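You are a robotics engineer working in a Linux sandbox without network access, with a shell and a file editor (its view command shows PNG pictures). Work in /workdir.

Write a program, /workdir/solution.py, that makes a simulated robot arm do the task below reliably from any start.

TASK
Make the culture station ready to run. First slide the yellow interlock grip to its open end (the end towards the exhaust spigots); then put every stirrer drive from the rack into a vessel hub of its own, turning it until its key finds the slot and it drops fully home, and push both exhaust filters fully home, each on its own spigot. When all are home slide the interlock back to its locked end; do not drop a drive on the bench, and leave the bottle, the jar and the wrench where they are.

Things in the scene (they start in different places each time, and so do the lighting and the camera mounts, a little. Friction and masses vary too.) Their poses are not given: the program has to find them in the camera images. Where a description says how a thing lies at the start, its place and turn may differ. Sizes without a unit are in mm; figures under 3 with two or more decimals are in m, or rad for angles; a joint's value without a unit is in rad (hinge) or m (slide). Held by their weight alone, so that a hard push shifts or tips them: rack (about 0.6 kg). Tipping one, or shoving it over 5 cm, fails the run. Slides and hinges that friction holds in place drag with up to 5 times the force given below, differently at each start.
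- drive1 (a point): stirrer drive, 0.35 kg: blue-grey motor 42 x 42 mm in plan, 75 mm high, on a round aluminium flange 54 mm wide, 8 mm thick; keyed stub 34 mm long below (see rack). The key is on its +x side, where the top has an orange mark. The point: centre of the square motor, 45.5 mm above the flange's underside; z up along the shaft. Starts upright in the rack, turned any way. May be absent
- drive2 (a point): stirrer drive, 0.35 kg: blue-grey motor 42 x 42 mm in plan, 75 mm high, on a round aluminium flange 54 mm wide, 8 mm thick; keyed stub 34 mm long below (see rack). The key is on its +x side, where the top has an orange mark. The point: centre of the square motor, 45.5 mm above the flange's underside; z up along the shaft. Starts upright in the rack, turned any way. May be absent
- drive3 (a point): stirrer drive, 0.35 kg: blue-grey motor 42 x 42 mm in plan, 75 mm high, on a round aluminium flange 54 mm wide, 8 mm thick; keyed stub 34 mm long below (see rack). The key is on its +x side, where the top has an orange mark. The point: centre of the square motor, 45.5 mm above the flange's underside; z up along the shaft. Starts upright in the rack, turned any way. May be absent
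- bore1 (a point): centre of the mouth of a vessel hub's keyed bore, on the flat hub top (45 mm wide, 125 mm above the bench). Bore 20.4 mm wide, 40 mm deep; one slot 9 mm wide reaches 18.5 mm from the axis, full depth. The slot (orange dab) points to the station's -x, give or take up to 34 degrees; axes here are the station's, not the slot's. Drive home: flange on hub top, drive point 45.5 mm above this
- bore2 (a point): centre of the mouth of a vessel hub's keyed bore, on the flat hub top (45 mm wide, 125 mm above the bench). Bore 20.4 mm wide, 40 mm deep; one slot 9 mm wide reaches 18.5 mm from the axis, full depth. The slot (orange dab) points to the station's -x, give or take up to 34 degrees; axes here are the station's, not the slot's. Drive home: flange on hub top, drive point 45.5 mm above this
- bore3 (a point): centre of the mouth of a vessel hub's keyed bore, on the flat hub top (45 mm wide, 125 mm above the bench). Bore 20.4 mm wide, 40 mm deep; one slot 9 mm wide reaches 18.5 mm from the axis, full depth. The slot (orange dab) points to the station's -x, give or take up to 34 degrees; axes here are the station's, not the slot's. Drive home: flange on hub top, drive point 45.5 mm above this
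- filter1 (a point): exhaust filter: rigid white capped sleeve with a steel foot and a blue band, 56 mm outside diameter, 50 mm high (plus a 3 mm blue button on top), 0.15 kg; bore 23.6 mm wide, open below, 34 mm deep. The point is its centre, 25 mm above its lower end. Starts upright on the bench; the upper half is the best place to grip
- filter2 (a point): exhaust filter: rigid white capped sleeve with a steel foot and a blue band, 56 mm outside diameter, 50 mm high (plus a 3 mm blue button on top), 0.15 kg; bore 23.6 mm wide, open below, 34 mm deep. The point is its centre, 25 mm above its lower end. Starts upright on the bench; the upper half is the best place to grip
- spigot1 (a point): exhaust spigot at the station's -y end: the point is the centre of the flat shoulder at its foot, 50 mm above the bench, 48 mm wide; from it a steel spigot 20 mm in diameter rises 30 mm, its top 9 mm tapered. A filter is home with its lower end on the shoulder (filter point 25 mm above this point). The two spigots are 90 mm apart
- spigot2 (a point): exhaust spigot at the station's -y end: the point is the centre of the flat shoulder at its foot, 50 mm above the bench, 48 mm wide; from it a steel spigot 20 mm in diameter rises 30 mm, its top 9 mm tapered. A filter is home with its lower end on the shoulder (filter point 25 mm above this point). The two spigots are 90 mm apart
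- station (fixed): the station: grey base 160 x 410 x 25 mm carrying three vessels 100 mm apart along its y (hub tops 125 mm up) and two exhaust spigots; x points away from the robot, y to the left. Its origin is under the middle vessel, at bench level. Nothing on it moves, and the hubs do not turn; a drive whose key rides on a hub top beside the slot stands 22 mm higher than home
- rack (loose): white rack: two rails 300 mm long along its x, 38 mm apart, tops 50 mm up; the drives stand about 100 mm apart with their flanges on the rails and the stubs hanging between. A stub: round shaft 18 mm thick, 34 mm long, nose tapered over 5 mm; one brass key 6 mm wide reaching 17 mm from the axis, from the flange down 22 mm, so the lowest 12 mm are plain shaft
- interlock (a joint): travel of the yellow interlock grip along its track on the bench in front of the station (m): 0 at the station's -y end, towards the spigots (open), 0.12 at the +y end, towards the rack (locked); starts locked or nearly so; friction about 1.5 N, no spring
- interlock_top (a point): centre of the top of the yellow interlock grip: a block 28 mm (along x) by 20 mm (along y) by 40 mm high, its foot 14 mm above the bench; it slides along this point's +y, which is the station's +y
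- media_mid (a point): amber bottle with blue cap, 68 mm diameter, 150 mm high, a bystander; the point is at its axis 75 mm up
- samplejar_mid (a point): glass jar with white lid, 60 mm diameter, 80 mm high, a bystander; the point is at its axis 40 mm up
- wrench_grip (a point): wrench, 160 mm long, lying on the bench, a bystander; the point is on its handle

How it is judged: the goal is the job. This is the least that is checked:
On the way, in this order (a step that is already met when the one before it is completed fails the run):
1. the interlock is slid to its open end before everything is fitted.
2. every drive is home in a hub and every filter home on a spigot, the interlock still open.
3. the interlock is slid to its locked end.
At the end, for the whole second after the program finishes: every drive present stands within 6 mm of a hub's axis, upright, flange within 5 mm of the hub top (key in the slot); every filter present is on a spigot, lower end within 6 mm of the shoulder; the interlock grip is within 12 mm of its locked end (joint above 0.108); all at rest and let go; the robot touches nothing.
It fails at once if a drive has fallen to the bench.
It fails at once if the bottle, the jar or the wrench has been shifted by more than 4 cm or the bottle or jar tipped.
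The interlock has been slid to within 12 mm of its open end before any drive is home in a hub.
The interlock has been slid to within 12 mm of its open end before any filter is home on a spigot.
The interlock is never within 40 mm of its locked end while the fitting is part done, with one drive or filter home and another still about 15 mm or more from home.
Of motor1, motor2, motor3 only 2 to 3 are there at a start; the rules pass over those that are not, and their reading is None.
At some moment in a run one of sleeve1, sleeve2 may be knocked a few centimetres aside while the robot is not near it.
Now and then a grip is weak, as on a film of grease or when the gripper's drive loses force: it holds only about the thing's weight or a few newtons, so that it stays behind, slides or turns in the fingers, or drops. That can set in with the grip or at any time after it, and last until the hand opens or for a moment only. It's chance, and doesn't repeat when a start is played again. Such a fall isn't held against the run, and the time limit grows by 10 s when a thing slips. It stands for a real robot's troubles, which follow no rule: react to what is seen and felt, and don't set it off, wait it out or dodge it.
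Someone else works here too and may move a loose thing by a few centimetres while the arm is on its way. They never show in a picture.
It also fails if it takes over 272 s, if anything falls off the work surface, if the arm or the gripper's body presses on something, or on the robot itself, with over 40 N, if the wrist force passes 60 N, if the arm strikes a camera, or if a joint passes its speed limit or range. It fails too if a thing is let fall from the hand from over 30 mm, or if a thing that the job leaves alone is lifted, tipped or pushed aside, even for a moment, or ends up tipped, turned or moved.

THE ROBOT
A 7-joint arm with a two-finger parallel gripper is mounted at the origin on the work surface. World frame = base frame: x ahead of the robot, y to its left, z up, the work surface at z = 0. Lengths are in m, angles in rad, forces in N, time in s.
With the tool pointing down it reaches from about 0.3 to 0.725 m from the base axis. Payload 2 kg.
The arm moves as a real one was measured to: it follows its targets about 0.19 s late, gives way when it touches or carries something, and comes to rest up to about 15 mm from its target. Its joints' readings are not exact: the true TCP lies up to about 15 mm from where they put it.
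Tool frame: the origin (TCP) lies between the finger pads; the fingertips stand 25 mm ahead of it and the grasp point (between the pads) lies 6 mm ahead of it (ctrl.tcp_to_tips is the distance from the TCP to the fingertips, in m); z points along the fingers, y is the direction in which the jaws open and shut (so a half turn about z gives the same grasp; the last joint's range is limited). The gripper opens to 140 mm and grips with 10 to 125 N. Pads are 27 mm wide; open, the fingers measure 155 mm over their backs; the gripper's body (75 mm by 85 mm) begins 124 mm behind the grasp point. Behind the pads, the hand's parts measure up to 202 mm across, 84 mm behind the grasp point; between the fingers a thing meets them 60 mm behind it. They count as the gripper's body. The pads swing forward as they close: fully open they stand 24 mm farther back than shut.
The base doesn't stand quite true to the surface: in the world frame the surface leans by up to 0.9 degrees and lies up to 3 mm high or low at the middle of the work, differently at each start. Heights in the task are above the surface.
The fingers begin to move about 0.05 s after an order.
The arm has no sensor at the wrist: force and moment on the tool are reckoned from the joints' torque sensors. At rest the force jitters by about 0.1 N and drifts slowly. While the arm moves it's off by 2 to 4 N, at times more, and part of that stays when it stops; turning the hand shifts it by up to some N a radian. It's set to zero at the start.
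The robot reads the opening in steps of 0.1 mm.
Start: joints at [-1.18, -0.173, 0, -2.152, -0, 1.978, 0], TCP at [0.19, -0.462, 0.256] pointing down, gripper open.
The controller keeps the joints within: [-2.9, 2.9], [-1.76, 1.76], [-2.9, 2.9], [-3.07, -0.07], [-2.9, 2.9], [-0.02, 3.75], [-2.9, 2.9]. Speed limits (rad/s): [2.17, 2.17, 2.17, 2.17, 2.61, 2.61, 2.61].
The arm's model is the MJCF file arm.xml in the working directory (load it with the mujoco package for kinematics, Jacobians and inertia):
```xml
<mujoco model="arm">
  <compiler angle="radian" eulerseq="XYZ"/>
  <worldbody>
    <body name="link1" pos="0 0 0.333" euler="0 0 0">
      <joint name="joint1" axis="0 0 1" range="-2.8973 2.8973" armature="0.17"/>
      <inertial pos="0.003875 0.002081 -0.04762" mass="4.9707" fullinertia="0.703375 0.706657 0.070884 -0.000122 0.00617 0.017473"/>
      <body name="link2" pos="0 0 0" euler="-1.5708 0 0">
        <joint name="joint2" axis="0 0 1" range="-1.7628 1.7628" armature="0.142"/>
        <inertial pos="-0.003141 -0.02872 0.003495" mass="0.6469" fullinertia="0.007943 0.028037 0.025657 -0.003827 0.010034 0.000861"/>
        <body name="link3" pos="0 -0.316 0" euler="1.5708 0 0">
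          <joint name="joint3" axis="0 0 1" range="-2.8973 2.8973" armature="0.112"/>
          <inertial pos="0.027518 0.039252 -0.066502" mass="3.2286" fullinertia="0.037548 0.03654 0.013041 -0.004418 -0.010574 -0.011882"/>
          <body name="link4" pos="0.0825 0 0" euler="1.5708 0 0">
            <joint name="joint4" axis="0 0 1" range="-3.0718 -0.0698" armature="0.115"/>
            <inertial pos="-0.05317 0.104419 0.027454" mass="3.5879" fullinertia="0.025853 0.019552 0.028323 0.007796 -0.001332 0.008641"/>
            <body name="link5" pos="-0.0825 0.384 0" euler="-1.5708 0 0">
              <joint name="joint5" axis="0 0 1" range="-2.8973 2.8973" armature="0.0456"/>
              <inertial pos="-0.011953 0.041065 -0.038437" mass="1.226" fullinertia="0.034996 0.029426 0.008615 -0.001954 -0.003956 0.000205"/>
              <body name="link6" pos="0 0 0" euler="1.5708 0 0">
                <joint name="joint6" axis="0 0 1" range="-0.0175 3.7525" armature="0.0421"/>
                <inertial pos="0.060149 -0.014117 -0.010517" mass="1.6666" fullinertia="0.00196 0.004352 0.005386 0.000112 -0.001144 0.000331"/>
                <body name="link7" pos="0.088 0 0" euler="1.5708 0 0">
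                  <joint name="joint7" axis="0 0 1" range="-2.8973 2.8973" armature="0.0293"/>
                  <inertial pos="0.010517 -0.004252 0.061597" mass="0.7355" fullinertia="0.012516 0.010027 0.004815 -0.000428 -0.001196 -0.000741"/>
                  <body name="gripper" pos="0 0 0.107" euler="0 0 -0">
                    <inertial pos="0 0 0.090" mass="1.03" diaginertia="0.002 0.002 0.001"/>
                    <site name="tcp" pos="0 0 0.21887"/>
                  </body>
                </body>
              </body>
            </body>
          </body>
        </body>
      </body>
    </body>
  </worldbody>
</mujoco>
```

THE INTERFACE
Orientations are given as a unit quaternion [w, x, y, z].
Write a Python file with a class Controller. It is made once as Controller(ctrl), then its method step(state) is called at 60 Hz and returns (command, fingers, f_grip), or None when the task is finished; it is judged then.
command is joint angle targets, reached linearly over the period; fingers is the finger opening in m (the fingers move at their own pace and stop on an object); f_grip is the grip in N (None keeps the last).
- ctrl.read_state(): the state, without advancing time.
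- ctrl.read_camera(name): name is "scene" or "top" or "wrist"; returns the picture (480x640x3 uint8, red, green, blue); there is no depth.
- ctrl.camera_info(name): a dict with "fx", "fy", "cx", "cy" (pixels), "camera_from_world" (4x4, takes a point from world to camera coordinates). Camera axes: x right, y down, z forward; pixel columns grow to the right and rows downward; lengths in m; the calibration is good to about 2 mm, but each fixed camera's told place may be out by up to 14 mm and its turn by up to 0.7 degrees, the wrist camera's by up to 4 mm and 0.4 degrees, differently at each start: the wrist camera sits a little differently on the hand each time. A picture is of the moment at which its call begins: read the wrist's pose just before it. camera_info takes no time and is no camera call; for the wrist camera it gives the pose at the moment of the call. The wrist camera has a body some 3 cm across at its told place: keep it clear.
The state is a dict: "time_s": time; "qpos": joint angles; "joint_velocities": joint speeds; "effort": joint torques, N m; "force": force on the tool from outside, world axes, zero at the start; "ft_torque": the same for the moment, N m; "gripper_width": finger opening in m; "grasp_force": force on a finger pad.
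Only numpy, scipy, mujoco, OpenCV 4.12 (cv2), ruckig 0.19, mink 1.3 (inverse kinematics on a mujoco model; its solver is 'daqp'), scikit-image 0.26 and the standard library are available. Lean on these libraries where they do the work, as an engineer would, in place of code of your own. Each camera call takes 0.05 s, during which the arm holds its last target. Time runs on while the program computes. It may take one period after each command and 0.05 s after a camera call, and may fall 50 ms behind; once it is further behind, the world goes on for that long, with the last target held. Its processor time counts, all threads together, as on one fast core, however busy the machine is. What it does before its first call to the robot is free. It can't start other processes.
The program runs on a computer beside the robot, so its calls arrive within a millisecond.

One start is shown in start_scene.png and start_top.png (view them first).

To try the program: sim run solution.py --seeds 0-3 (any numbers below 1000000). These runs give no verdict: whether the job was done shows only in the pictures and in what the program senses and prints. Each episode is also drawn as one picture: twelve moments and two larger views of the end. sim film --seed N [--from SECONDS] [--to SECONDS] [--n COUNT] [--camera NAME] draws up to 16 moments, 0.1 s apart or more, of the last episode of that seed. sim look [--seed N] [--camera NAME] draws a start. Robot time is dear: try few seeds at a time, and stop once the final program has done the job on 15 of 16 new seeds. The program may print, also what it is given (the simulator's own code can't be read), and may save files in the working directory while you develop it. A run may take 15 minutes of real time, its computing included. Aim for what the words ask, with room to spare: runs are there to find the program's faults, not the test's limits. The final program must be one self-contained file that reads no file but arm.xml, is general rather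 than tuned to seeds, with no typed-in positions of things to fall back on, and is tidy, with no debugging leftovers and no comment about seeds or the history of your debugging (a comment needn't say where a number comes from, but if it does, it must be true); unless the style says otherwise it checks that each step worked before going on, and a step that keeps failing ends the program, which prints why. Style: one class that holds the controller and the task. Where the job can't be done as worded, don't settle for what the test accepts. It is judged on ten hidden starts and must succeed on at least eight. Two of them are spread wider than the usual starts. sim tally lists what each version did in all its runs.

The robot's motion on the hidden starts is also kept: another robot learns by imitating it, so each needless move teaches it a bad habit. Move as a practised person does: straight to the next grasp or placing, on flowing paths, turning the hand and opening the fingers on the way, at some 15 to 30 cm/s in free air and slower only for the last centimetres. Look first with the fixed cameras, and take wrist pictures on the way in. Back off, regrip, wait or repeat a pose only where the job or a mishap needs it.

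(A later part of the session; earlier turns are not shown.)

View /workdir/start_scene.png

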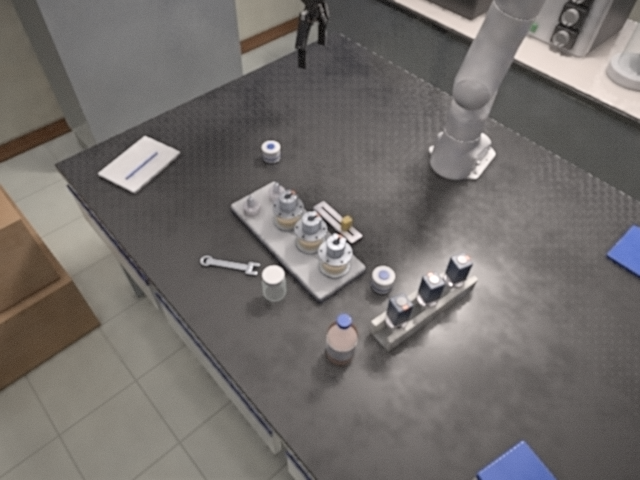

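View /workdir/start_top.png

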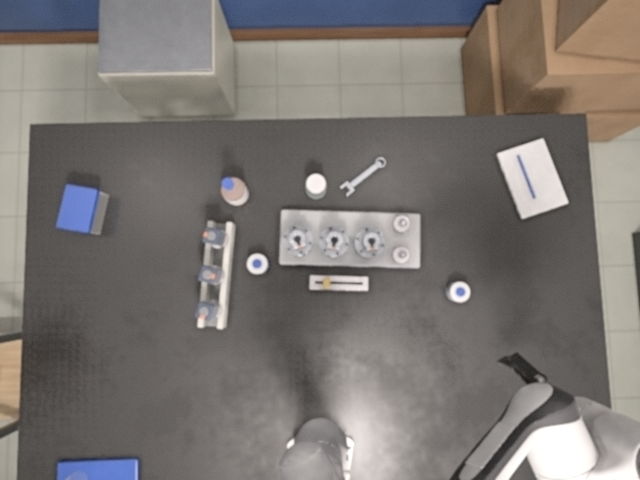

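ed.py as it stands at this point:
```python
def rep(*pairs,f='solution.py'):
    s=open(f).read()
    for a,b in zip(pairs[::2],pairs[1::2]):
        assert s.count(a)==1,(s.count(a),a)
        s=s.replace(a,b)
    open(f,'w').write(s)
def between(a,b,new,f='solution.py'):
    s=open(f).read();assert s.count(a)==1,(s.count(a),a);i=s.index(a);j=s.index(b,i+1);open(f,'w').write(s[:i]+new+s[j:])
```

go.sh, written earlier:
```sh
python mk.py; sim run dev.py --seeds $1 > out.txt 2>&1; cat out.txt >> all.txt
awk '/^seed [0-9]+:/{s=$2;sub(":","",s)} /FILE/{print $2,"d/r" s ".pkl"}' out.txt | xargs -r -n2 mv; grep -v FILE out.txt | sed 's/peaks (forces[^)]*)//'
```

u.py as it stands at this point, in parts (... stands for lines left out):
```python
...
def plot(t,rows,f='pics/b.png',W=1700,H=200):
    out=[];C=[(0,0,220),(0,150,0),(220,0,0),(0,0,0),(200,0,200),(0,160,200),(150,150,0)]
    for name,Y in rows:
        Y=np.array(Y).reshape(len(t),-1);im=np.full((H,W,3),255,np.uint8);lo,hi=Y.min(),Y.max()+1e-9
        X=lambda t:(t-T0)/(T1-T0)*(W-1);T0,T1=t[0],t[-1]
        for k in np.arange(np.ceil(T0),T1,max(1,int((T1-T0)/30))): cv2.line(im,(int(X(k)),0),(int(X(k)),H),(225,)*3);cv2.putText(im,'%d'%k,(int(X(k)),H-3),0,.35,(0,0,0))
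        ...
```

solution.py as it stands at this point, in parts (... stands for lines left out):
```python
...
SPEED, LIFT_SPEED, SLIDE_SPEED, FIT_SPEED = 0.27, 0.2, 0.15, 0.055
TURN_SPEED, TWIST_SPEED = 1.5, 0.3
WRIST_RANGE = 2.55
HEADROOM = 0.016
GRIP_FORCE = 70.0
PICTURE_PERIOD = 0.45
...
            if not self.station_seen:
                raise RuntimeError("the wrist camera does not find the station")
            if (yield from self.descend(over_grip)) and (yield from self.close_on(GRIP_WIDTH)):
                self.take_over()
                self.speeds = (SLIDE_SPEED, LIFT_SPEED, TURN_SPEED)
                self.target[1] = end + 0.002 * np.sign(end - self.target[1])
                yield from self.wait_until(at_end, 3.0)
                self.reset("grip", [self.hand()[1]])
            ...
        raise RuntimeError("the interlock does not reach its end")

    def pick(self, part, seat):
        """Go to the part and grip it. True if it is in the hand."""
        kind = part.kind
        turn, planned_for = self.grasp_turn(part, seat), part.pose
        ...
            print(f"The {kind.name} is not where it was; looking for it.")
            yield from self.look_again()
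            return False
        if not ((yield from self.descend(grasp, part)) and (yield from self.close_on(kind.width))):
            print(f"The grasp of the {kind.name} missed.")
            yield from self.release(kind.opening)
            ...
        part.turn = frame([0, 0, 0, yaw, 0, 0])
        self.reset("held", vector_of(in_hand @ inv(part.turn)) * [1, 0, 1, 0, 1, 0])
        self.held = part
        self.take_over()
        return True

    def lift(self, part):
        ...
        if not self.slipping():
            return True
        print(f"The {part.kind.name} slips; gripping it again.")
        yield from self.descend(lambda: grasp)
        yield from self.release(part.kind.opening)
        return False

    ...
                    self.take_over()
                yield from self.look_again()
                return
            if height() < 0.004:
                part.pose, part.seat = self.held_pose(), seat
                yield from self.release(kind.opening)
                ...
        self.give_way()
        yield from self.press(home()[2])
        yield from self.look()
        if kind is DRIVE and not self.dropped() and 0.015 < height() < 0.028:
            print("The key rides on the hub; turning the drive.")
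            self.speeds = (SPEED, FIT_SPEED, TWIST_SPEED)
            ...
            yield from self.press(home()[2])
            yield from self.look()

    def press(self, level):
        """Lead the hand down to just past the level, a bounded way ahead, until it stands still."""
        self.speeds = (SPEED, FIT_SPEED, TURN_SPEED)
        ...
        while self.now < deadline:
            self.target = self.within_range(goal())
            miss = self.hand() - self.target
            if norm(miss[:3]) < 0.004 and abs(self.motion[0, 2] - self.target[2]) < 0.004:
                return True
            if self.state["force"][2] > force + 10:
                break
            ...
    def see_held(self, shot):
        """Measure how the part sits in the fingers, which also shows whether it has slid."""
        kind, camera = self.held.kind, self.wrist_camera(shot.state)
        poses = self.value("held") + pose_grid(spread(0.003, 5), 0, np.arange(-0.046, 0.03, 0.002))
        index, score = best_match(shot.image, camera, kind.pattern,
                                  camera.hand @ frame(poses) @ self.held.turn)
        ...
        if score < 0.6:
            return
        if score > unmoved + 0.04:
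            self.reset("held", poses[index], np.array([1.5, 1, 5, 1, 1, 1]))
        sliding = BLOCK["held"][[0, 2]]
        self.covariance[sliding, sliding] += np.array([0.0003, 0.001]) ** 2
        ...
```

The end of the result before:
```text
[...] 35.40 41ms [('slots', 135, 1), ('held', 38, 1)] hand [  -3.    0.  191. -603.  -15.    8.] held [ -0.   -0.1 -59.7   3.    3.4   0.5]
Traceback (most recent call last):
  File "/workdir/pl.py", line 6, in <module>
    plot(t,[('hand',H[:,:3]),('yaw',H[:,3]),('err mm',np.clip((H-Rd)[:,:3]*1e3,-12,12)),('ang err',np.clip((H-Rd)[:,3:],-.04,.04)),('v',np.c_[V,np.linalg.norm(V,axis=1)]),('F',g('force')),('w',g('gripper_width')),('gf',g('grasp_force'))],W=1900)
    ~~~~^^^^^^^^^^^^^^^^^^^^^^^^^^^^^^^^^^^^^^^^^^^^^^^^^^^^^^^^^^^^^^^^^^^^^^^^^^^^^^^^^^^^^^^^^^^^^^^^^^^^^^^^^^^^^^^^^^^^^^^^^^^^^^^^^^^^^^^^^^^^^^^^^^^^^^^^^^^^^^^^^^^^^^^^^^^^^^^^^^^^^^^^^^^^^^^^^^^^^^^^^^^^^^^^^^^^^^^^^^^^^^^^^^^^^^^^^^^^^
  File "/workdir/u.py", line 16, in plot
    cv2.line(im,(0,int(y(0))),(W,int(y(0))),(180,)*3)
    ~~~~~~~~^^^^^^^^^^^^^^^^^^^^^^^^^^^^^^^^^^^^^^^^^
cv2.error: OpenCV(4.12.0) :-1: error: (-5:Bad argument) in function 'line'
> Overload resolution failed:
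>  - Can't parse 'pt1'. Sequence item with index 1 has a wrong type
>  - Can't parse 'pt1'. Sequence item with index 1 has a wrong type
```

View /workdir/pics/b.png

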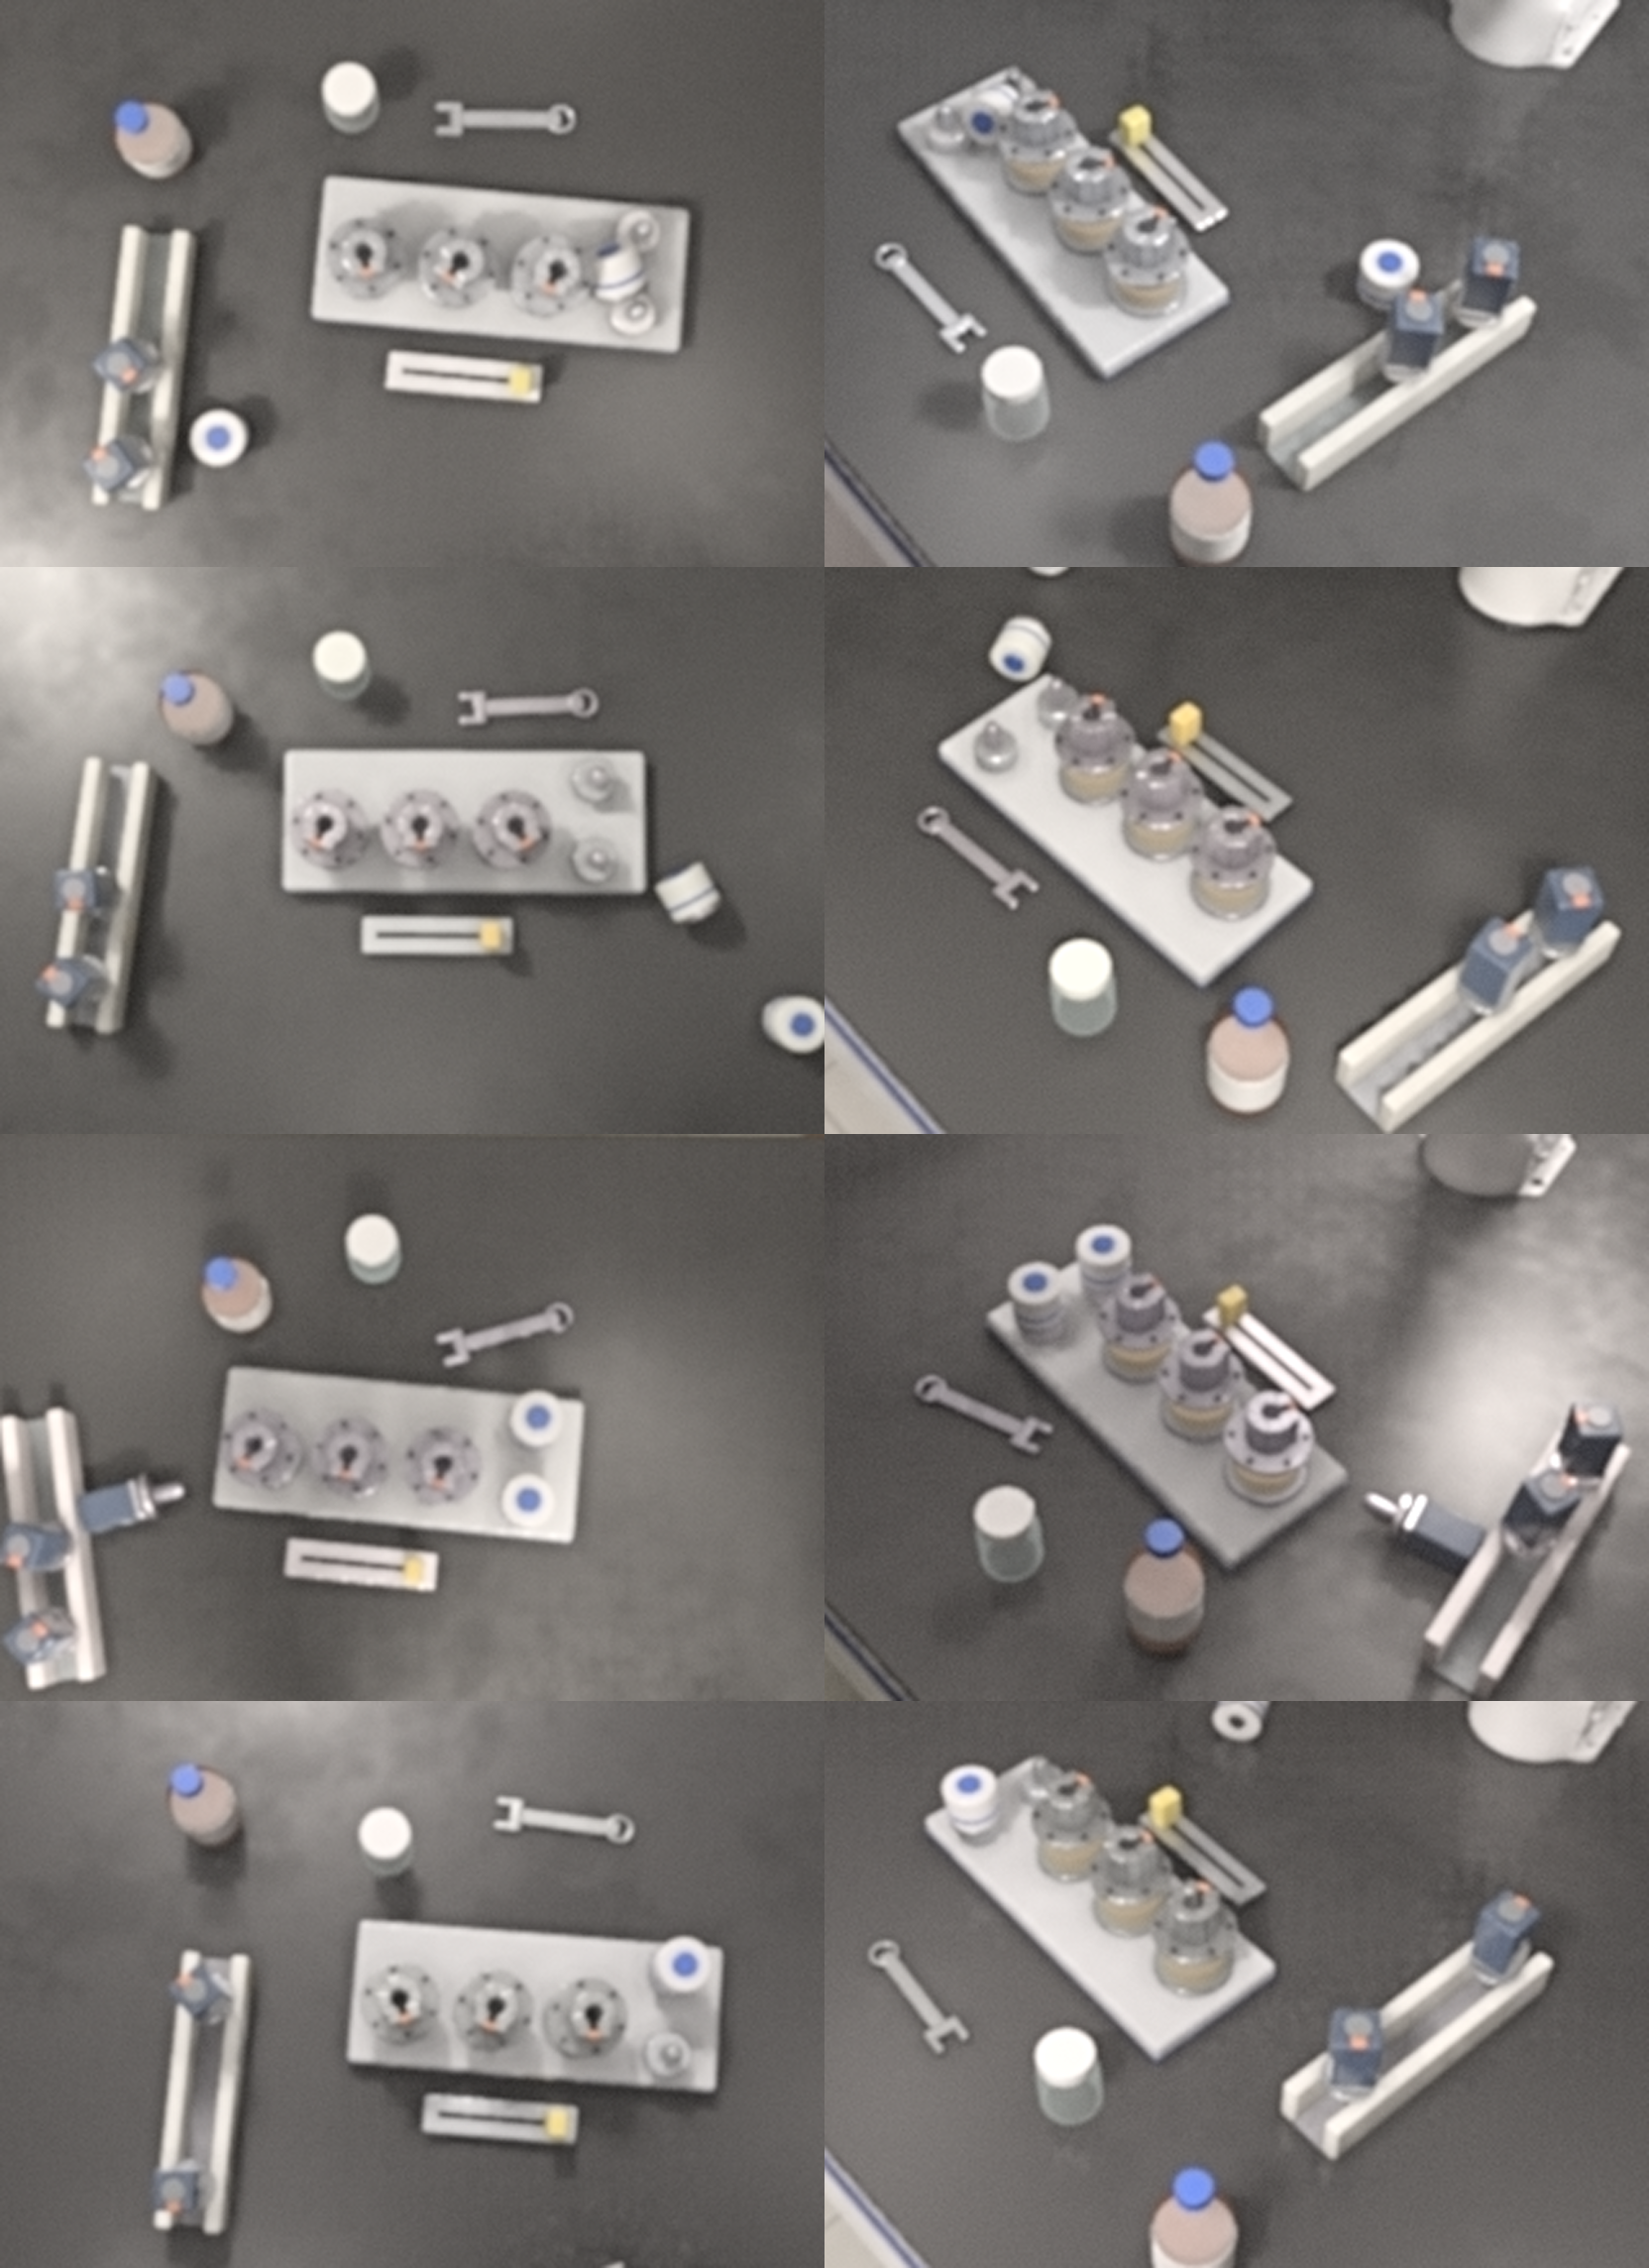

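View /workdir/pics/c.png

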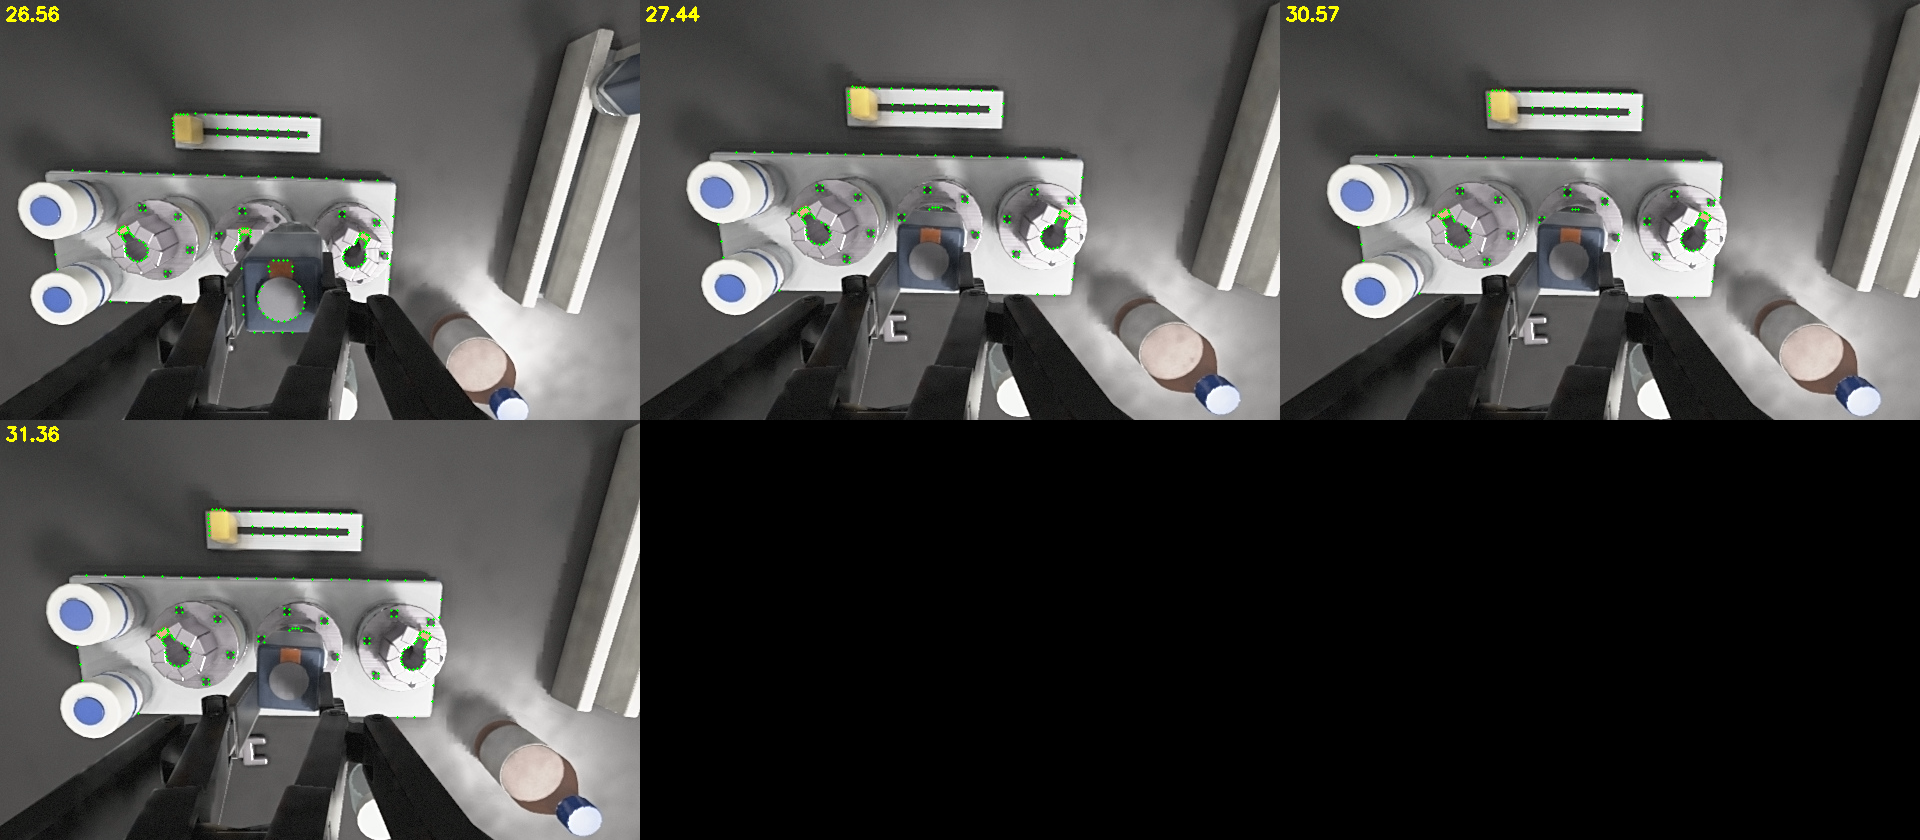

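```bash
cd /workdir; export OMP_NUM_THREADS=1 OPENBLAS_NUM_THREADS=1; sed -i 's/Y.max()+1e-9/Y.max()+1e-4/' u.py; python - <<'E'
from ed import *
rep('pose_grid(spread(0.003, 5), 0, np.arange(-0.046, 0.03, 0.002))','pose_grid(spread(0.012, 17), 0, np.arange(-0.048, 0.03, 0.002))','np.array([1.5, 1, 5, 1, 1, 1])','np.array([2, 1, 5, 1, 2, 1])',
'''        yield from self.descend(lambda: grasp)
''','''        self.take_over()
        yield from self.descend(lambda: grasp)
''','if height() < 0.004:','if height() < HOME_GAP:','HEADROOM = 0.016','HEADROOM, HOME_GAP = 0.016, 0.004',
'''        if not ((yield from self.descend(grasp, part))''','''        if norm(part.pose[:3] - kind.seats[seat]) < HOME_GAP:
            part.seat = seat
            return False
        if not ((yield from self.descend(grasp, part))''','"""Go to the part and grip it. True if it is in the hand."""','"""Go to the part and grip it, unless it has fallen home. True if it is in the hand."""',
'''            if norm(miss[:3]) < 0.004 and abs(self.motion[0, 2] - self.target[2]) < 0.004:
''','''            if norm(miss[:3]) < 0.004 and norm(self.state["joint_velocities"]) < 0.2:
''')
between('        if kind is DRIVE and not self.dropped() and','    def press(','''        if kind is DRIVE and not self.dropped() and HOME_GAP < height() < 0.028:
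            print("The key catches on the hub; turning the drive.")
            yield from self.twist(height)
            yield from self.press(home()[2])
            yield from self.look()

    def twist(self, height):
        """Turn the pressed drive to and fro until it sinks, reversing where the slot stops it."""
        self.speeds = (SPEED, FIT_SPEED, TWIST_SPEED)
        yaw = self.target[3]
        for turn in (0.17, -0.17, 0.34, -0.34):
            self.target[3] = yaw + turn
            yield from self.wait_until(
                lambda: height() < HOME_GAP or self.arrived()
                or np.sign(turn) * (self.motion[0, 3] - self.hand()[3]) > 0.06, 4.0)
        self.target[3] = self.hand()[3]

''')
rep('''        poses = self.value("held") + pose_grid(spread(0.012, 17), 0, np.arange(-0.048, 0.03, 0.002))
''','''        slides = pose_grid(x=spread(0.012, 17), z=np.arange(-0.048, 0.03, 0.002))
        poses = self.value("held") + slides
''')
E
INJ="{.6111:{3:('yaw',.22),4:('xy',.006)},.5943:{1:('drop',.995),3:('drop',.995),4:('yaw',-.3)}}" sh go.sh 0,3; awk 'length>100' solution.py; sed -n '/^class Controller/,/# -* estimating/p' solution.py
```

```text
seed 0: ran (39.92 s, 0.25 s of it while the program computed)
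  : {'wrist_N': 13.25, 'joint_speed': 0.76}
  printed:
    6.7 PLAN ('', 0)
    9.2 insert filter 1.2s h=0.4 off [ 2. -0.  0. -0.  3.  2.] F [-10.  -2.   8.]
    13.2 PLAN ('', 0)
    16.6 insert filter 1.5s h=-1.2 off [ 2.  1. -1. -3. -4.  1.] F [-9. -4.  6.]
    20.7 PLAN ('yaw', 0.22)
    23.7 The key catches on the hub; turning the drive.
    25.2 insert drive 2.9s h=-0.2 off [  0.   1.  -0. -96.   0.   2.] F [-3. -0. -0.]
    28.8 PLAN ('xy', 0.006)
    32.0 insert drive 1.1s h=33.2 off [  6.   1.  33.   2.   2. -17.] F [ -6. -10.  12.]
    32.0 The drive stopped 33 mm short of home.
    33.2 insert drive 1.3s h=-0.3 off [-4. -1. -0. -1. -3. 14.] F [ -8. -11.   6.]
    38.5 Done: 4 parts are home and the interlock is locked.
seed 3: ran (42.23 s, 0.27 s of it while the program computed)
  : {'wrist_N': 18.0, 'joint_speed': 0.78}; upsets: ['sleeve1 was moved 25 mm at 2.2 s', 'sleeve2 knocked at 33.3 s']
  printed:
    7.4 The filter slips; gripping it again.
    8.2 The filter slips; gripping it again.
    9.0 The filter slips; gripping it again.
    10.0 PLAN ('drop', 0.995)
    12.2 WEAK [ -31. -196.  134.]
    12.5 weak over [ -29. -196.  120.]
    13.1 insert filter 1.1s h=-0.7 off [ 2.  0. -1.  2. -2. -3.] F [-8. -0. 16.]
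    16.1 PLAN ('', 0)
    19.1 insert filter 1.6s h=-0.8 off [ 1. -1. -1. -6. -3.  1.] F [-4. -1.  5.]
    23.2 PLAN ('drop', 0.995)
    25.0 WEAK [  0.  -0. 229.]
    25.2 weak over [  4.   0. 223.]
    25.6 insert drive 0.8s h=3.7 off [ -3.  -1.   4.   4. -25.  -4.] F [-4. -2. 10.]
    29.1 PLAN ('yaw', -0.3)
    31.8 The key catches on the hub; turning the drive.
    35.7 insert drive 5.2s h=-0.6 off [  2.   0.  -1. 325.  -0.  -0.] F [-4. -2.  6.]
    40.8 Done: 4 parts are home and the interlock is locked.
seed 0 drawn, picture: /workdir/pics/film_52_0.png
seed 3 drawn, picture: /workdir/pics/film_52_3.png
2 run
        cues = np.stack([0.6 * np.clip(tint, 0, 70), 2 * np.clip(-tint, 0, 40), 0.4 * rgb[..., 1]], -2)
class Controller:
    """The task is written as generators that yield once per control period."""

    def __init__(self, ctrl):
        self.ctrl = ctrl
        self.model = mujoco.MjModel.from_xml_path("arm.xml")
        self.data = mujoco.MjData(self.model)
        self.ik = mink.Configuration(self.model)
        self.reach_task = mink.FrameTask("tcp", "site", 1.0, 1.0)
        self.elbow_task = mink.PostureTask(self.model, np.array([0, 0, 1.0, 0, 0, 0, 0]))

        self.state = ctrl.read_state()
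        q = self.state["qpos"]
        info = ctrl.camera_info("wrist")
        self.mount = inv(self.kinematics(q)) @ inv(info["camera_from_world"])
        self.lens = np.array([info["fx"], info["fy"], info["cx"], info["cy"], 0])

        self.estimate = np.zeros(len(SIGMA))
        self.estimate[BLOCK["joints"]] = JOINT_OFFSETS
        self.covariance = np.diag(SIGMA ** 2)
        self.eased = np.zeros((3, len(SIGMA)))
        self.station_seen = False
        self.slot_seen = [False] * len(HUBS)
        self.picture_time = -np.inf
        self.fixed_cameras = {}
        self.parts, self.bystanders = [], []
        self.rack = np.zeros((1, 2))
        self.held = None

        self.ik.update(q)
        self.motion = np.zeros((3, 6))
        self.target = np.zeros(6)
        self.speeds = (SPEED, LIFT_SPEED, TURN_SPEED)
        self.time_to_go = 0.0
        self.start_pose = None
        self.history = deque(maxlen=12)
        self.joint_speed, self.joint_error = np.zeros(7), np.zeros(7)
        self.integral, self.blend = np.zeros(7), np.zeros(7)
        self.command = q.copy()
        self.yielding = False
        self.load = 0.0
        self.lead = 0.0
        self.opening = self.state["gripper_width"]
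        self.script = self.run()

    def step(self, state):
        self.state = state
        try:
            next(self.script)
        except StopIteration:
            return None
        except RuntimeError as failure:
            print(f"Stopped: {failure}.")
            return None
        if self.weak_grip():
            self.picture_time = -np.inf
        return self.servo(), self.opening, GRIP_FORCE

    # ------------------------------------------------------------------------------ the task

    def run(self):
        self.first_look()
        yield from self.slide_interlock(OPEN_Y)
        while part := self.next_part():
            part.tries += 1
            if part.tries > TRIES:
                raise RuntimeError(f"a {part.kind.name} is not home after {TRIES} tries")
            seat = self.free_seat(part)
            if (yield from self.pick(part, seat)) and (yield from self.lift(part)):
                yield from self.fit(part, seat)
        yield from self.slide_interlock(LOCKED_Y)
        yield from self.wait_until(self.arrived, 2.0)
        print(f"Done: {len(self.parts)} parts are home and the interlock is locked.")

    def next_part(self):
        """The nearest part, filters before drives so that none has to pass over a tall drive."""
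        return min((part for part in self.parts if part.seat is None), default=None,
                   key=lambda p: (p.kind is DRIVE, norm(p.pose[:2] - self.motion[0, :2])))

    def free_seat(self, part):
        """A free seat, chosen so that no part need be carried over a fitted one."""
        alike = [other for other in self.parts if other.kind is part.kind]
        loose = [other for other in alike if other.seat is None]
        free = sorted(set(range(len(part.kind.seats))) - {other.seat for other in alike})
        for seat in free:
            if norm(part.kind.seats[seat, :2] - part.pose[:2]) < 0.025:
                return seat
        if part.kind is FILTER:
            return free[sum(other.pose[1] < part.pose[1] for other in loose)]
        return free[-len(loose)]

    def slide_interlock(self, end):
        def over_grip():
            return np.array([TRACK_X, self.value("grip")[0], GRIP_TOP - 0.003, 0, 0, 0])

        def at_end():
            return abs(self.hand()[1] - end) < 0.005 and norm(self.state["joint_velocities"]) < 0.04

        for _ in range(TRIES):
            yield from self.travel(over_grip, GRIP_OPENING)
            if not self.station_seen:
                raise RuntimeError("the wrist camera does not find the station")
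            if (yield from self.descend(over_grip)) and (yield from self.close_on(GRIP_WIDTH)):
                self.take_over()
                self.speeds = (SLIDE_SPEED, LIFT_SPEED, TURN_SPEED)
                self.target[1] = end + 0.002 * np.sign(end - self.target[1])
                yield from self.wait_until(at_end, 3.0)
                self.reset("grip", [self.hand()[1]])
            yield from self.release(GRIP_OPENING)
            yield from self.rise(GRIP_TOP + 0.06, short=0.05)
            yield from self.look()
            if abs(self.value("grip")[0] - end) < 0.006:
                return
            print("The interlock is not at its end; gripping it again.")
        raise RuntimeError("the interlock does not reach its end")

    def pick(self, part, seat):
        """Go to the part and grip it, unless it has fallen home. True if it is in the hand."""
        kind = part.kind
        turn, planned_for = self.grasp_turn(part, seat), part.pose

        def grasp():
            nonlocal turn, planned_for
            change = part.pose - planned_for
            if norm(change[:2]) > 0.014 or abs(change[3]) > 0.3:
                turn, planned_for = self.grasp_turn(part, seat), part.pose
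            yaw = turn + (part.pose[3] if kind is DRIVE else 0)
            return self.within_range(np.r_[part.pose[:2], part.pose[2] + kind.hold, yaw, 0, 0])

        def overhead():
            miss = grasp() - self.motion[0]
            return norm(miss[:2]) < 0.018 and abs(miss[3]) < 0.12 and self.opening > kind.width

        part.seen = -np.inf
        for _ in range(5):
            if not overhead():
                yield from self.travel(grasp, kind.opening, part)
            if self.now - part.seen < 0.5 and overhead():
                break
            yield from self.wait_until(lambda: self.now - self.picture_time > 0.1, 1.0)
            yield from self.look(part)
        else:
            print(f"The {kind.name} is not where it was; looking for it.")
            yield from self.look_again()
            return False
        if norm(part.pose[:3] - kind.seats[seat]) < HOME_GAP:
            part.seat = seat
            return False
        if not ((yield from self.descend(grasp, part)) and (yield from self.close_on(kind.width))):
            print(f"The grasp of the {kind.name} missed.")
            yield from self.release(kind.opening)
            yield from self.rise(part.pose[2] + kind.top + 0.045)
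            self.target[3] += np.copysign(1.0, self.bearing(part.pose) - self.target[3])
            return False

        in_hand = inv(frame(self.hand())) @ frame(part.pose)
        yaw = vector_of(in_hand)[3]
        if kind is DRIVE:
            yaw = np.round(yaw / (np.pi / 2)) * np.pi / 2
        part.turn = frame([0, 0, 0, yaw, 0, 0])
        self.reset("held", vector_of(in_hand @ inv(part.turn)) * [1, 0, 1, 0, 1, 0])
        self.held = part
        self.take_over()
        return True

    def lift(self, part):
        """Raise the held part from its place. If it slips, set it down again and return False."""
        grasp = self.target.copy()
        if not self.slipping():
            self.speeds = (SPEED, LIFT_SPEED, TURN_SPEED)
            self.target[2] += 0.1
            yield from self.wait_until(
                lambda: self.hand()[2] > grasp[2] + 0.012 or self.slipping(), 1.0)
        if not self.slipping():
            yield from self.look()
        if not self.slipping():
            return True
        print(f"The {part.kind.name} slips; gripping it again.")
        self.take_over()
        yield from self.descend(lambda: grasp)
        yield from self.release(part.kind.opening)
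        return False

    def grasp_turn(self, part, seat):
        """The hand's yaw at the grasp: for a drive relative to its key, else to the station."""
        yaw = self.target[3]
        if part.kind is FILTER:
            return self.clear_yaw(part, part.pose[:3], yaw)
        slot = self.value("slots")[seat]

        def cost(turn):
            ends = [self.within_range(np.r_[place[:3], angle + turn, 0, 0])
                    for place, angle in ((part.pose, part.pose[3]), (HUBS[seat], slot))]
            wrist = max(abs(end[3] - self.bearing(end)) for end in ends)
            return (abs(ends[0][3] - yaw) + abs(ends[1][3] - ends[0][3]) + 0.7 * abs(ends[1][3])
                    + 20 * max(0, wrist - WRIST_RANGE + 0.3))

        return min(np.arange(4) * np.pi / 2, key=cost)

    def clear_yaw(self, part, place, yaw):
        """The yaw nearest to the given one at which the open hand has room around a filter."""
        poses = pose_grid(*place[:2], place[2] + part.kind.hold,
                          self.bearing(place) + spread(2.0, 41))
        gaps, floors = self.clearances(poses, part.kind.opening, self.obstacles(part))
        room = np.where(floors > poses[0, 2], gaps, 1).min(axis=(1, 2))
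        return poses[np.argmin(abs(poses[:, 3] - yaw) - 150 * np.minimum(room, 0.018)), 3]

    def fit(self, part, seat):
        """Carry the held part to its seat, push it home and let go."""
        kind = part.kind
        place = kind.seats[seat]
        hand_yaw = self.clear_yaw(part, place, self.motion[0, 3])
        filter_yaw = hand_yaw + vector_of(part.turn)[3]
        shift = np.zeros(3)

        def home():
            yaw = self.value("slots")[seat] if kind is DRIVE else filter_yaw
            return vector_of(frame(np.r_[place + shift, yaw, 0, 0]) @ inv(self.in_hand()))

        def height():
            return self.held_pose()[2] - place[2]

        yield from self.travel(home, 0.0)
        for offset in [(0, 0), (0, 0), (1, 0), (-1, 0), (0, 1), (0, -1)]:
            shift[:2] = 0.004 * np.array(offset)
            if not self.dropped():
                yield from self.insert(home, height)
            if self.dropped():
                print(f"The {kind.name} slipped out of the fingers.")
                self.held, self.opening = None, kind.opening
                if self.yielding:
                    self.take_over()
                yield from self.look_again()
                return
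            if height() < HOME_GAP:
                part.pose, part.seat = self.held_pose(), seat
                yield from self.release(kind.opening)
                return
            print(f"The {kind.name} stopped {1000 * height():.0f} mm short of home.")
            self.take_over()
        raise RuntimeError(f"the {kind.name} does not go home")

    def insert(self, home, height):
        """Line up over the seat, then go in giving way sideways, twisting if the key rides."""
        kind = self.held.kind
        deadline = self.now + 3.0
        while self.now < deadline and not self.dropped():
            self.target = self.within_range(home()) + [0, 0, kind.depth + 0.003, 0, 0, 0]
            above = self.motion[0, 2] - self.target[2]
            self.speeds = (SPEED, np.clip(4 * above, FIT_SPEED, LIFT_SPEED), TURN_SPEED)
            tip = moved(self.in_hand(), np.array([[0, 0, kind.bottom]]))
            miss = moved(frame(self.hand()), tip) - moved(frame(self.target), tip)
            if -0.001 < above < 0.006 and norm(miss[0, :2]) < kind.play:
                break
            yield
        self.give_way()
        yield from self.press(home()[2])
        yield from self.look()
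        if kind is DRIVE and not self.dropped() and HOME_GAP < height() < 0.028:
            print("The key catches on the hub; turning the drive.")
            yield from self.twist(height)
            yield from self.press(home()[2])
            yield from self.look()

    def twist(self, height):
        """Turn the pressed drive to and fro until it sinks, reversing where the slot stops it."""
        self.speeds = (SPEED, FIT_SPEED, TWIST_SPEED)
        yaw = self.target[3]
        for turn in (0.17, -0.17, 0.34, -0.34):
            self.target[3] = yaw + turn
            yield from self.wait_until(
                lambda: height() < HOME_GAP or self.arrived()
                or np.sign(turn) * (self.motion[0, 3] - self.hand()[3]) > 0.06, 4.0)
        self.target[3] = self.hand()[3]

    def press(self, level):
        """Lead the hand down to just past the level, a bounded way ahead, until it stands still."""
        self.speeds = (SPEED, FIT_SPEED, TURN_SPEED)
        heights = deque(maxlen=7)
        deadline = self.now + 3.0
        while self.now < deadline and not self.dropped():
            heights.append(self.hand()[2])
            self.target[2] = max(level - 0.01, heights[-1] - 0.026)
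            if (self.motion[0, 2] < self.target[2] + 0.002 and len(heights) == heights.maxlen
                    and np.ptp(heights) < 0.0004):
                return
            yield

    def close_on(self, width):
        """Shut the fingers. True if they stop on something of about this width."""
        self.give_way()
        self.opening = 0.0
        widths = deque(maxlen=4)
        start = self.now
        while self.now < start + 0.2 or (np.ptp(widths) > 0.0003 and self.now < start + 1.5):
            widths.append(self.state["gripper_width"])
            yield
        return abs(self.state["gripper_width"] - width) < 0.005

    def release(self, opening):
        self.held = None
        self.take_over()
        self.give_way()
        self.integral[:] = 0
        self.opening = opening
        yield from self.wait_until(lambda: self.state["gripper_width"] > opening - 0.01, 1.0)
        self.take_over()

    def dropped(self):
        return self.held is not None and self.state["gripper_width"] < self.held.kind.width - 0.008

    def weak_grip(self):
        return self.held is not None and self.state["grasp_force"] < 0.85 * GRIP_FORCE

    def slipping(self):
        """Whether the grip has lost force or the part has been seen to slide down in it."""
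        return self.weak_grip() or (
            self.held is not None and -self.value("held")[2] > self.held.kind.hold + 0.008)

    def look_again(self):
        """Find the loose parts anew with the fixed cameras, moving aside if the arm hides one."""
        def found():
            complete = self.survey({name: self.picture(name) for name in self.fixed_cameras})
            self.state = self.ctrl.read_state()
            return complete

        self.target = self.motion[0] + 0.3 * self.motion[1]
        settled = self.now + 0.8
        yield from self.wait_until(lambda: self.arrived() and self.now > settled, 2.0)
        if found():
            return
        yield from self.travel(lambda: self.start_pose, self.opening)
        yield from self.wait_until(self.arrived, 2.0)
        if not found():
            raise RuntimeError("a part has fallen over or is out of sight")

    # -------------------------------------------------------------------------------- moving

    @property
    def now(self):
        return self.state["time_s"]

    def wait_until(self, condition, timeout):
        deadline = self.now + timeout
        while not condition() and self.now < deadline:
            yield

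    def arrived(self):
        return norm(self.motion[0] - self.target) < 1e-4

    def pressing(self, force):
        return norm(self.state["force"]) > force

    def bearing(self, pose):
        """The yaw at which the last joint is centred when the hand is at this place."""
        offset = pose[:2] - inv(frame(self.value("station")))[:2, 3]
        return np.arctan2(offset[1], offset[0])

    def within_range(self, pose):
        bearing = self.bearing(pose)
        return np.r_[pose[:3], bearing + np.clip(wrap(pose[3] - bearing), -2.8, 2.8), pose[4:]]

    def obstacles(self, but=None):
        """Everything on the bench as upright cylinders: rows of x, y, radius, top."""
        rows = [(TRACK_X, self.value("grip")[0], 0.017, GRIP_TOP), *self.bystanders]
        rows += [(x, y, 0.026, z) for x, y, z in HUBS] + [(x, y, 0.043, 0.087) for x, y, _ in HUBS]
        rows += [(x, y, 0.024, z) for x, y, z in SPIGOTS]
        rows += [(x, y, 0.01, z + FILTER.depth) for x, y, z in SPIGOTS]
        rows += [(x, y, 0.025, 0.023) for x in (-0.043, 0.073) for y in spread(0.185, 12) - 0.05]
        rows += [(*part.pose[:2], part.kind.radius, part.pose[2] + part.kind.top)
                 for part in self.parts if part is not self.held and part is not but]
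        return np.array(rows)

    def clearances(self, poses, opening, obstacles, cargo=()):
        """Per pose, piece of the hand and obstacle: the gap in plan and the TCP height over it."""
        half, tips = opening / 2, self.ctrl.tcp_to_tips
        pieces = [(0, 0, 0.055, -0.118), (-0.07, 0.02, 0.025, -0.175), *cargo]
        for side in (-1, 1):
            pieces += [(0, side * (half + 0.002), 0.015, tips),
                       (0, side * (half + 0.02), 0.022, -0.02),
                       (0, side * (half / 2 + 0.045), 0.024, -0.05)]
        pieces = np.array(pieces)
        centres = moved(frame(poses), pieces[:, :3] * [1, 1, 0])[:, :, None, :2]
        gaps = norm(centres - obstacles[:, :2], axis=-1) - pieces[:, 2:3] - obstacles[:, 2]
        return gaps, pieces[:, 3:] + obstacles[:, 3] + HEADROOM

    def travel(self, goal, opening, part=None):
        """Arc over what is in the way to just above goal(), taking pictures on the way.

        It returns while the hand still moves, so that the way down joins on without a stop.
        """
        way = abs(goal()[:2] - self.motion[0, :2]) + 1e-6
        speed = SPEED * way.max() / norm(way)
        under_way = False
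        deadline = self.now + 12.0
        while not self.dropped():
            if self.now > deadline or self.pressing(35):
                raise RuntimeError("the arm is blocked on its way")
            here, end = self.motion[0], self.within_range(goal())
            path = np.linspace(here, end, 16)
            ahead = norm(path[:, :2] - here[:2], axis=1)
            cargo = []
            if self.held:
                kind = self.held.kind
                cargo = [(0, 0, kind.radius, -self.value("held")[2] - kind.bottom)]
            width = max(opening, self.state["gripper_width"])
            gaps, floors = self.clearances(path, width, self.obstacles(), cargo)
            floor = np.where(gaps < 0.012, floors, 0).max(axis=(1, 2))
            hover = max(floor[-1], end[2])
            self.target[2] = max(floor.max(), hover) + (0.012 if ahead[-1] > 0.1 else 0)
            glide = (here[2] - hover) / max(self.time_to_go, 0.3)
            sinking = under_way and self.target[2] < here[2]
            self.speeds = (speed, np.clip(glide, 0.04, LIFT_SPEED) if sinking else LIFT_SPEED,
                           TURN_SPEED)
            climb = here[2] + 0.1 * self.motion[1, 2] + 0.7 * ahead
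            if under_way or np.all(climb > floor - 0.002):
                under_way = True
                self.target = np.r_[end[:2], self.target[2], end[3:]]
                self.opening = opening
                if ahead[-1] < 0.016 and norm(end[3:] - here[3:]) < 0.1:
                    return
                if self.now - self.picture_time > (0.15 if ahead[-1] < 0.04 else PICTURE_PERIOD):
                    yield from self.look(part)
            yield

    def descend(self, goal, part=None):
        """Go down to goal(), with one more picture on the way. False if something is in the way."""
        self.speeds = (SPEED, 0.16, TURN_SPEED)
        force = self.state["force"][2]
        deadline = self.now + 3.0
        while self.now < deadline:
            self.target = self.within_range(goal())
            miss = self.hand() - self.target
            if norm(miss[:3]) < 0.004 and norm(self.state["joint_velocities"]) < 0.2:
                return True
            if self.state["force"][2] > force + 10:
                break
            if miss[2] > 0.025 and self.now - self.picture_time > 0.3:
                yield from self.look(part)
            yield
        return False

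    def rise(self, height, short=0.001):
        """Head straight up to the height; returns when no more than `short` is left."""
        self.speeds = (SPEED, LIFT_SPEED, TURN_SPEED)
        self.target[2] = height
        yield from self.wait_until(lambda: self.motion[0, 2] > height - short, 2.0)

    def give_way(self):
        """Stop correcting errors, so that contact can guide the hand."""
        self.yielding = True

    def take_over(self):
        """Start the reference afresh from where the hand is, correcting errors again."""
        self.eased[:] = self.estimate
        self.target = self.hand()
        self.motion = np.array([self.target, np.zeros(6), np.zeros(6)])
        self.history.clear()
        self.yielding = False

    def advance(self, dt):
        """Move the reference towards the target, jerk limited; the height goes its own way."""
        speed, lift_speed, turn_speed = self.speeds
        limits = np.array([[speed, speed, lift_speed, turn_speed, 0.8, 0.8],
                           [0.8, 0.8, 0.9, 4, 2, 2], [5, 5, 6, 25, 12, 12]])
        for axes in ([2], [0, 1, 3, 4, 5]):
            wish, plan = ruckig.InputParameter(len(axes)), ruckig.Trajectory(len(axes))
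            wish.current_position, wish.current_velocity, wish.current_acceleration = (
                self.motion[:, axes].round(9).tolist())
            wish.max_velocity, wish.max_acceleration, wish.max_jerk = limits[:, axes].tolist()
            wish.target_position = self.target[axes].round(9).tolist()
            try:
                ruckig.Ruckig(len(axes)).calculate(wish, plan)
            except ruckig.RuckigError:
                wish.synchronization = ruckig.Synchronization.No
                ruckig.Ruckig(len(axes)).calculate(wish, plan)
            self.motion[:, axes] = plan.at_time(dt)
        self.time_to_go = plan.duration

    def reference_joints(self, dt):
        """Joint readings that put the hand on the reference; new estimates are eased in."""
        if not self.yielding:
            for stage, source in zip(self.eased, [self.estimate, *self.eased[:-1]]):
                stage += (source - stage) * (1 - np.exp(-dt / 0.07))
        offsets = self.eased[-1, BLOCK["joints"]]
        pose = frame(self.eased[-1, BLOCK["station"]]) @ frame(self.motion[0]) @ DOWN
        self.reach_task.set_target(mink.SE3.from_matrix(pose))
        self.elbow_task.set_target(offsets)
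        for _ in range(2):
            tasks = [self.reach_task, self.elbow_task]
            self.ik.integrate_inplace(mink.solve_ik(self.ik, tasks, 1.0, "daqp", 1e-5), 1.0)
        return self.ik.q - offsets

    def servo(self):
        """Joint targets that make the arm's springs pull it along the reference."""
        fresh = not self.history
        dt = TICK if fresh else np.clip(self.now - self.history[-1][0], TICK, 0.1)
        self.advance(dt)
        q = self.reference_joints(dt)
        speed = np.zeros(7) if fresh else (q - self.history[-1][1:]) / dt
        acceleration = np.zeros(7) if fresh else np.clip((speed - self.joint_speed) / dt, -5, 5)
        self.history.append(np.r_[self.now, q])
        times, *angles = np.transpose(self.history)
        due = np.array([np.interp(self.now - DEAD_TIME, times, angle) for angle in angles])
        error = np.zeros(7) if self.yielding else due - self.state["qpos"]
        error_rate = np.zeros(7) if fresh or self.yielding else (error - self.joint_error) / dt
        self.joint_speed, self.joint_error = speed, error

        self.data.qpos[:] = q
        mujoco.mj_forward(self.model, self.data)
        jacobian, torque = np.zeros((6, 7)), np.zeros(7)
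        mujoco.mj_jacBody(self.model, self.data, jacobian[:3], jacobian[3:],
                          self.model.body("gripper").id)
        spring = JOINT_SPRING + jacobian.T @ FLANGE_SPRING @ jacobian
        damper = JOINT_DAMPER + jacobian.T @ FLANGE_DAMPER @ jacobian
        self.integral = np.clip(self.integral + GAIN_I * dt * spring @ error, -6, 6)
        self.load += 0.3 * ((self.held.kind.weight if self.held else 0) - self.load)
        mujoco.mj_mulM(self.model, self.data, torque, acceleration)
        turning = np.tanh(speed / 0.015)
        friction = JOINT_FRICTION * (turning + 0.5 * (1 - abs(turning)) * np.tanh(error / 0.002))
        torque += damper @ speed + friction + self.load * jacobian[2] + self.integral
        command = (q + self.lead * speed + GAIN_P * error + GAIN_D * error_rate
                   + np.linalg.solve(spring, torque))
        self.blend = 0.7 * (self.command - command if fresh else self.blend)
        self.command = np.clip(command + self.blend, *self.model.jnt_range.T)
        return self.command

    # ---------------------------------------------------------------------------- estimating
```

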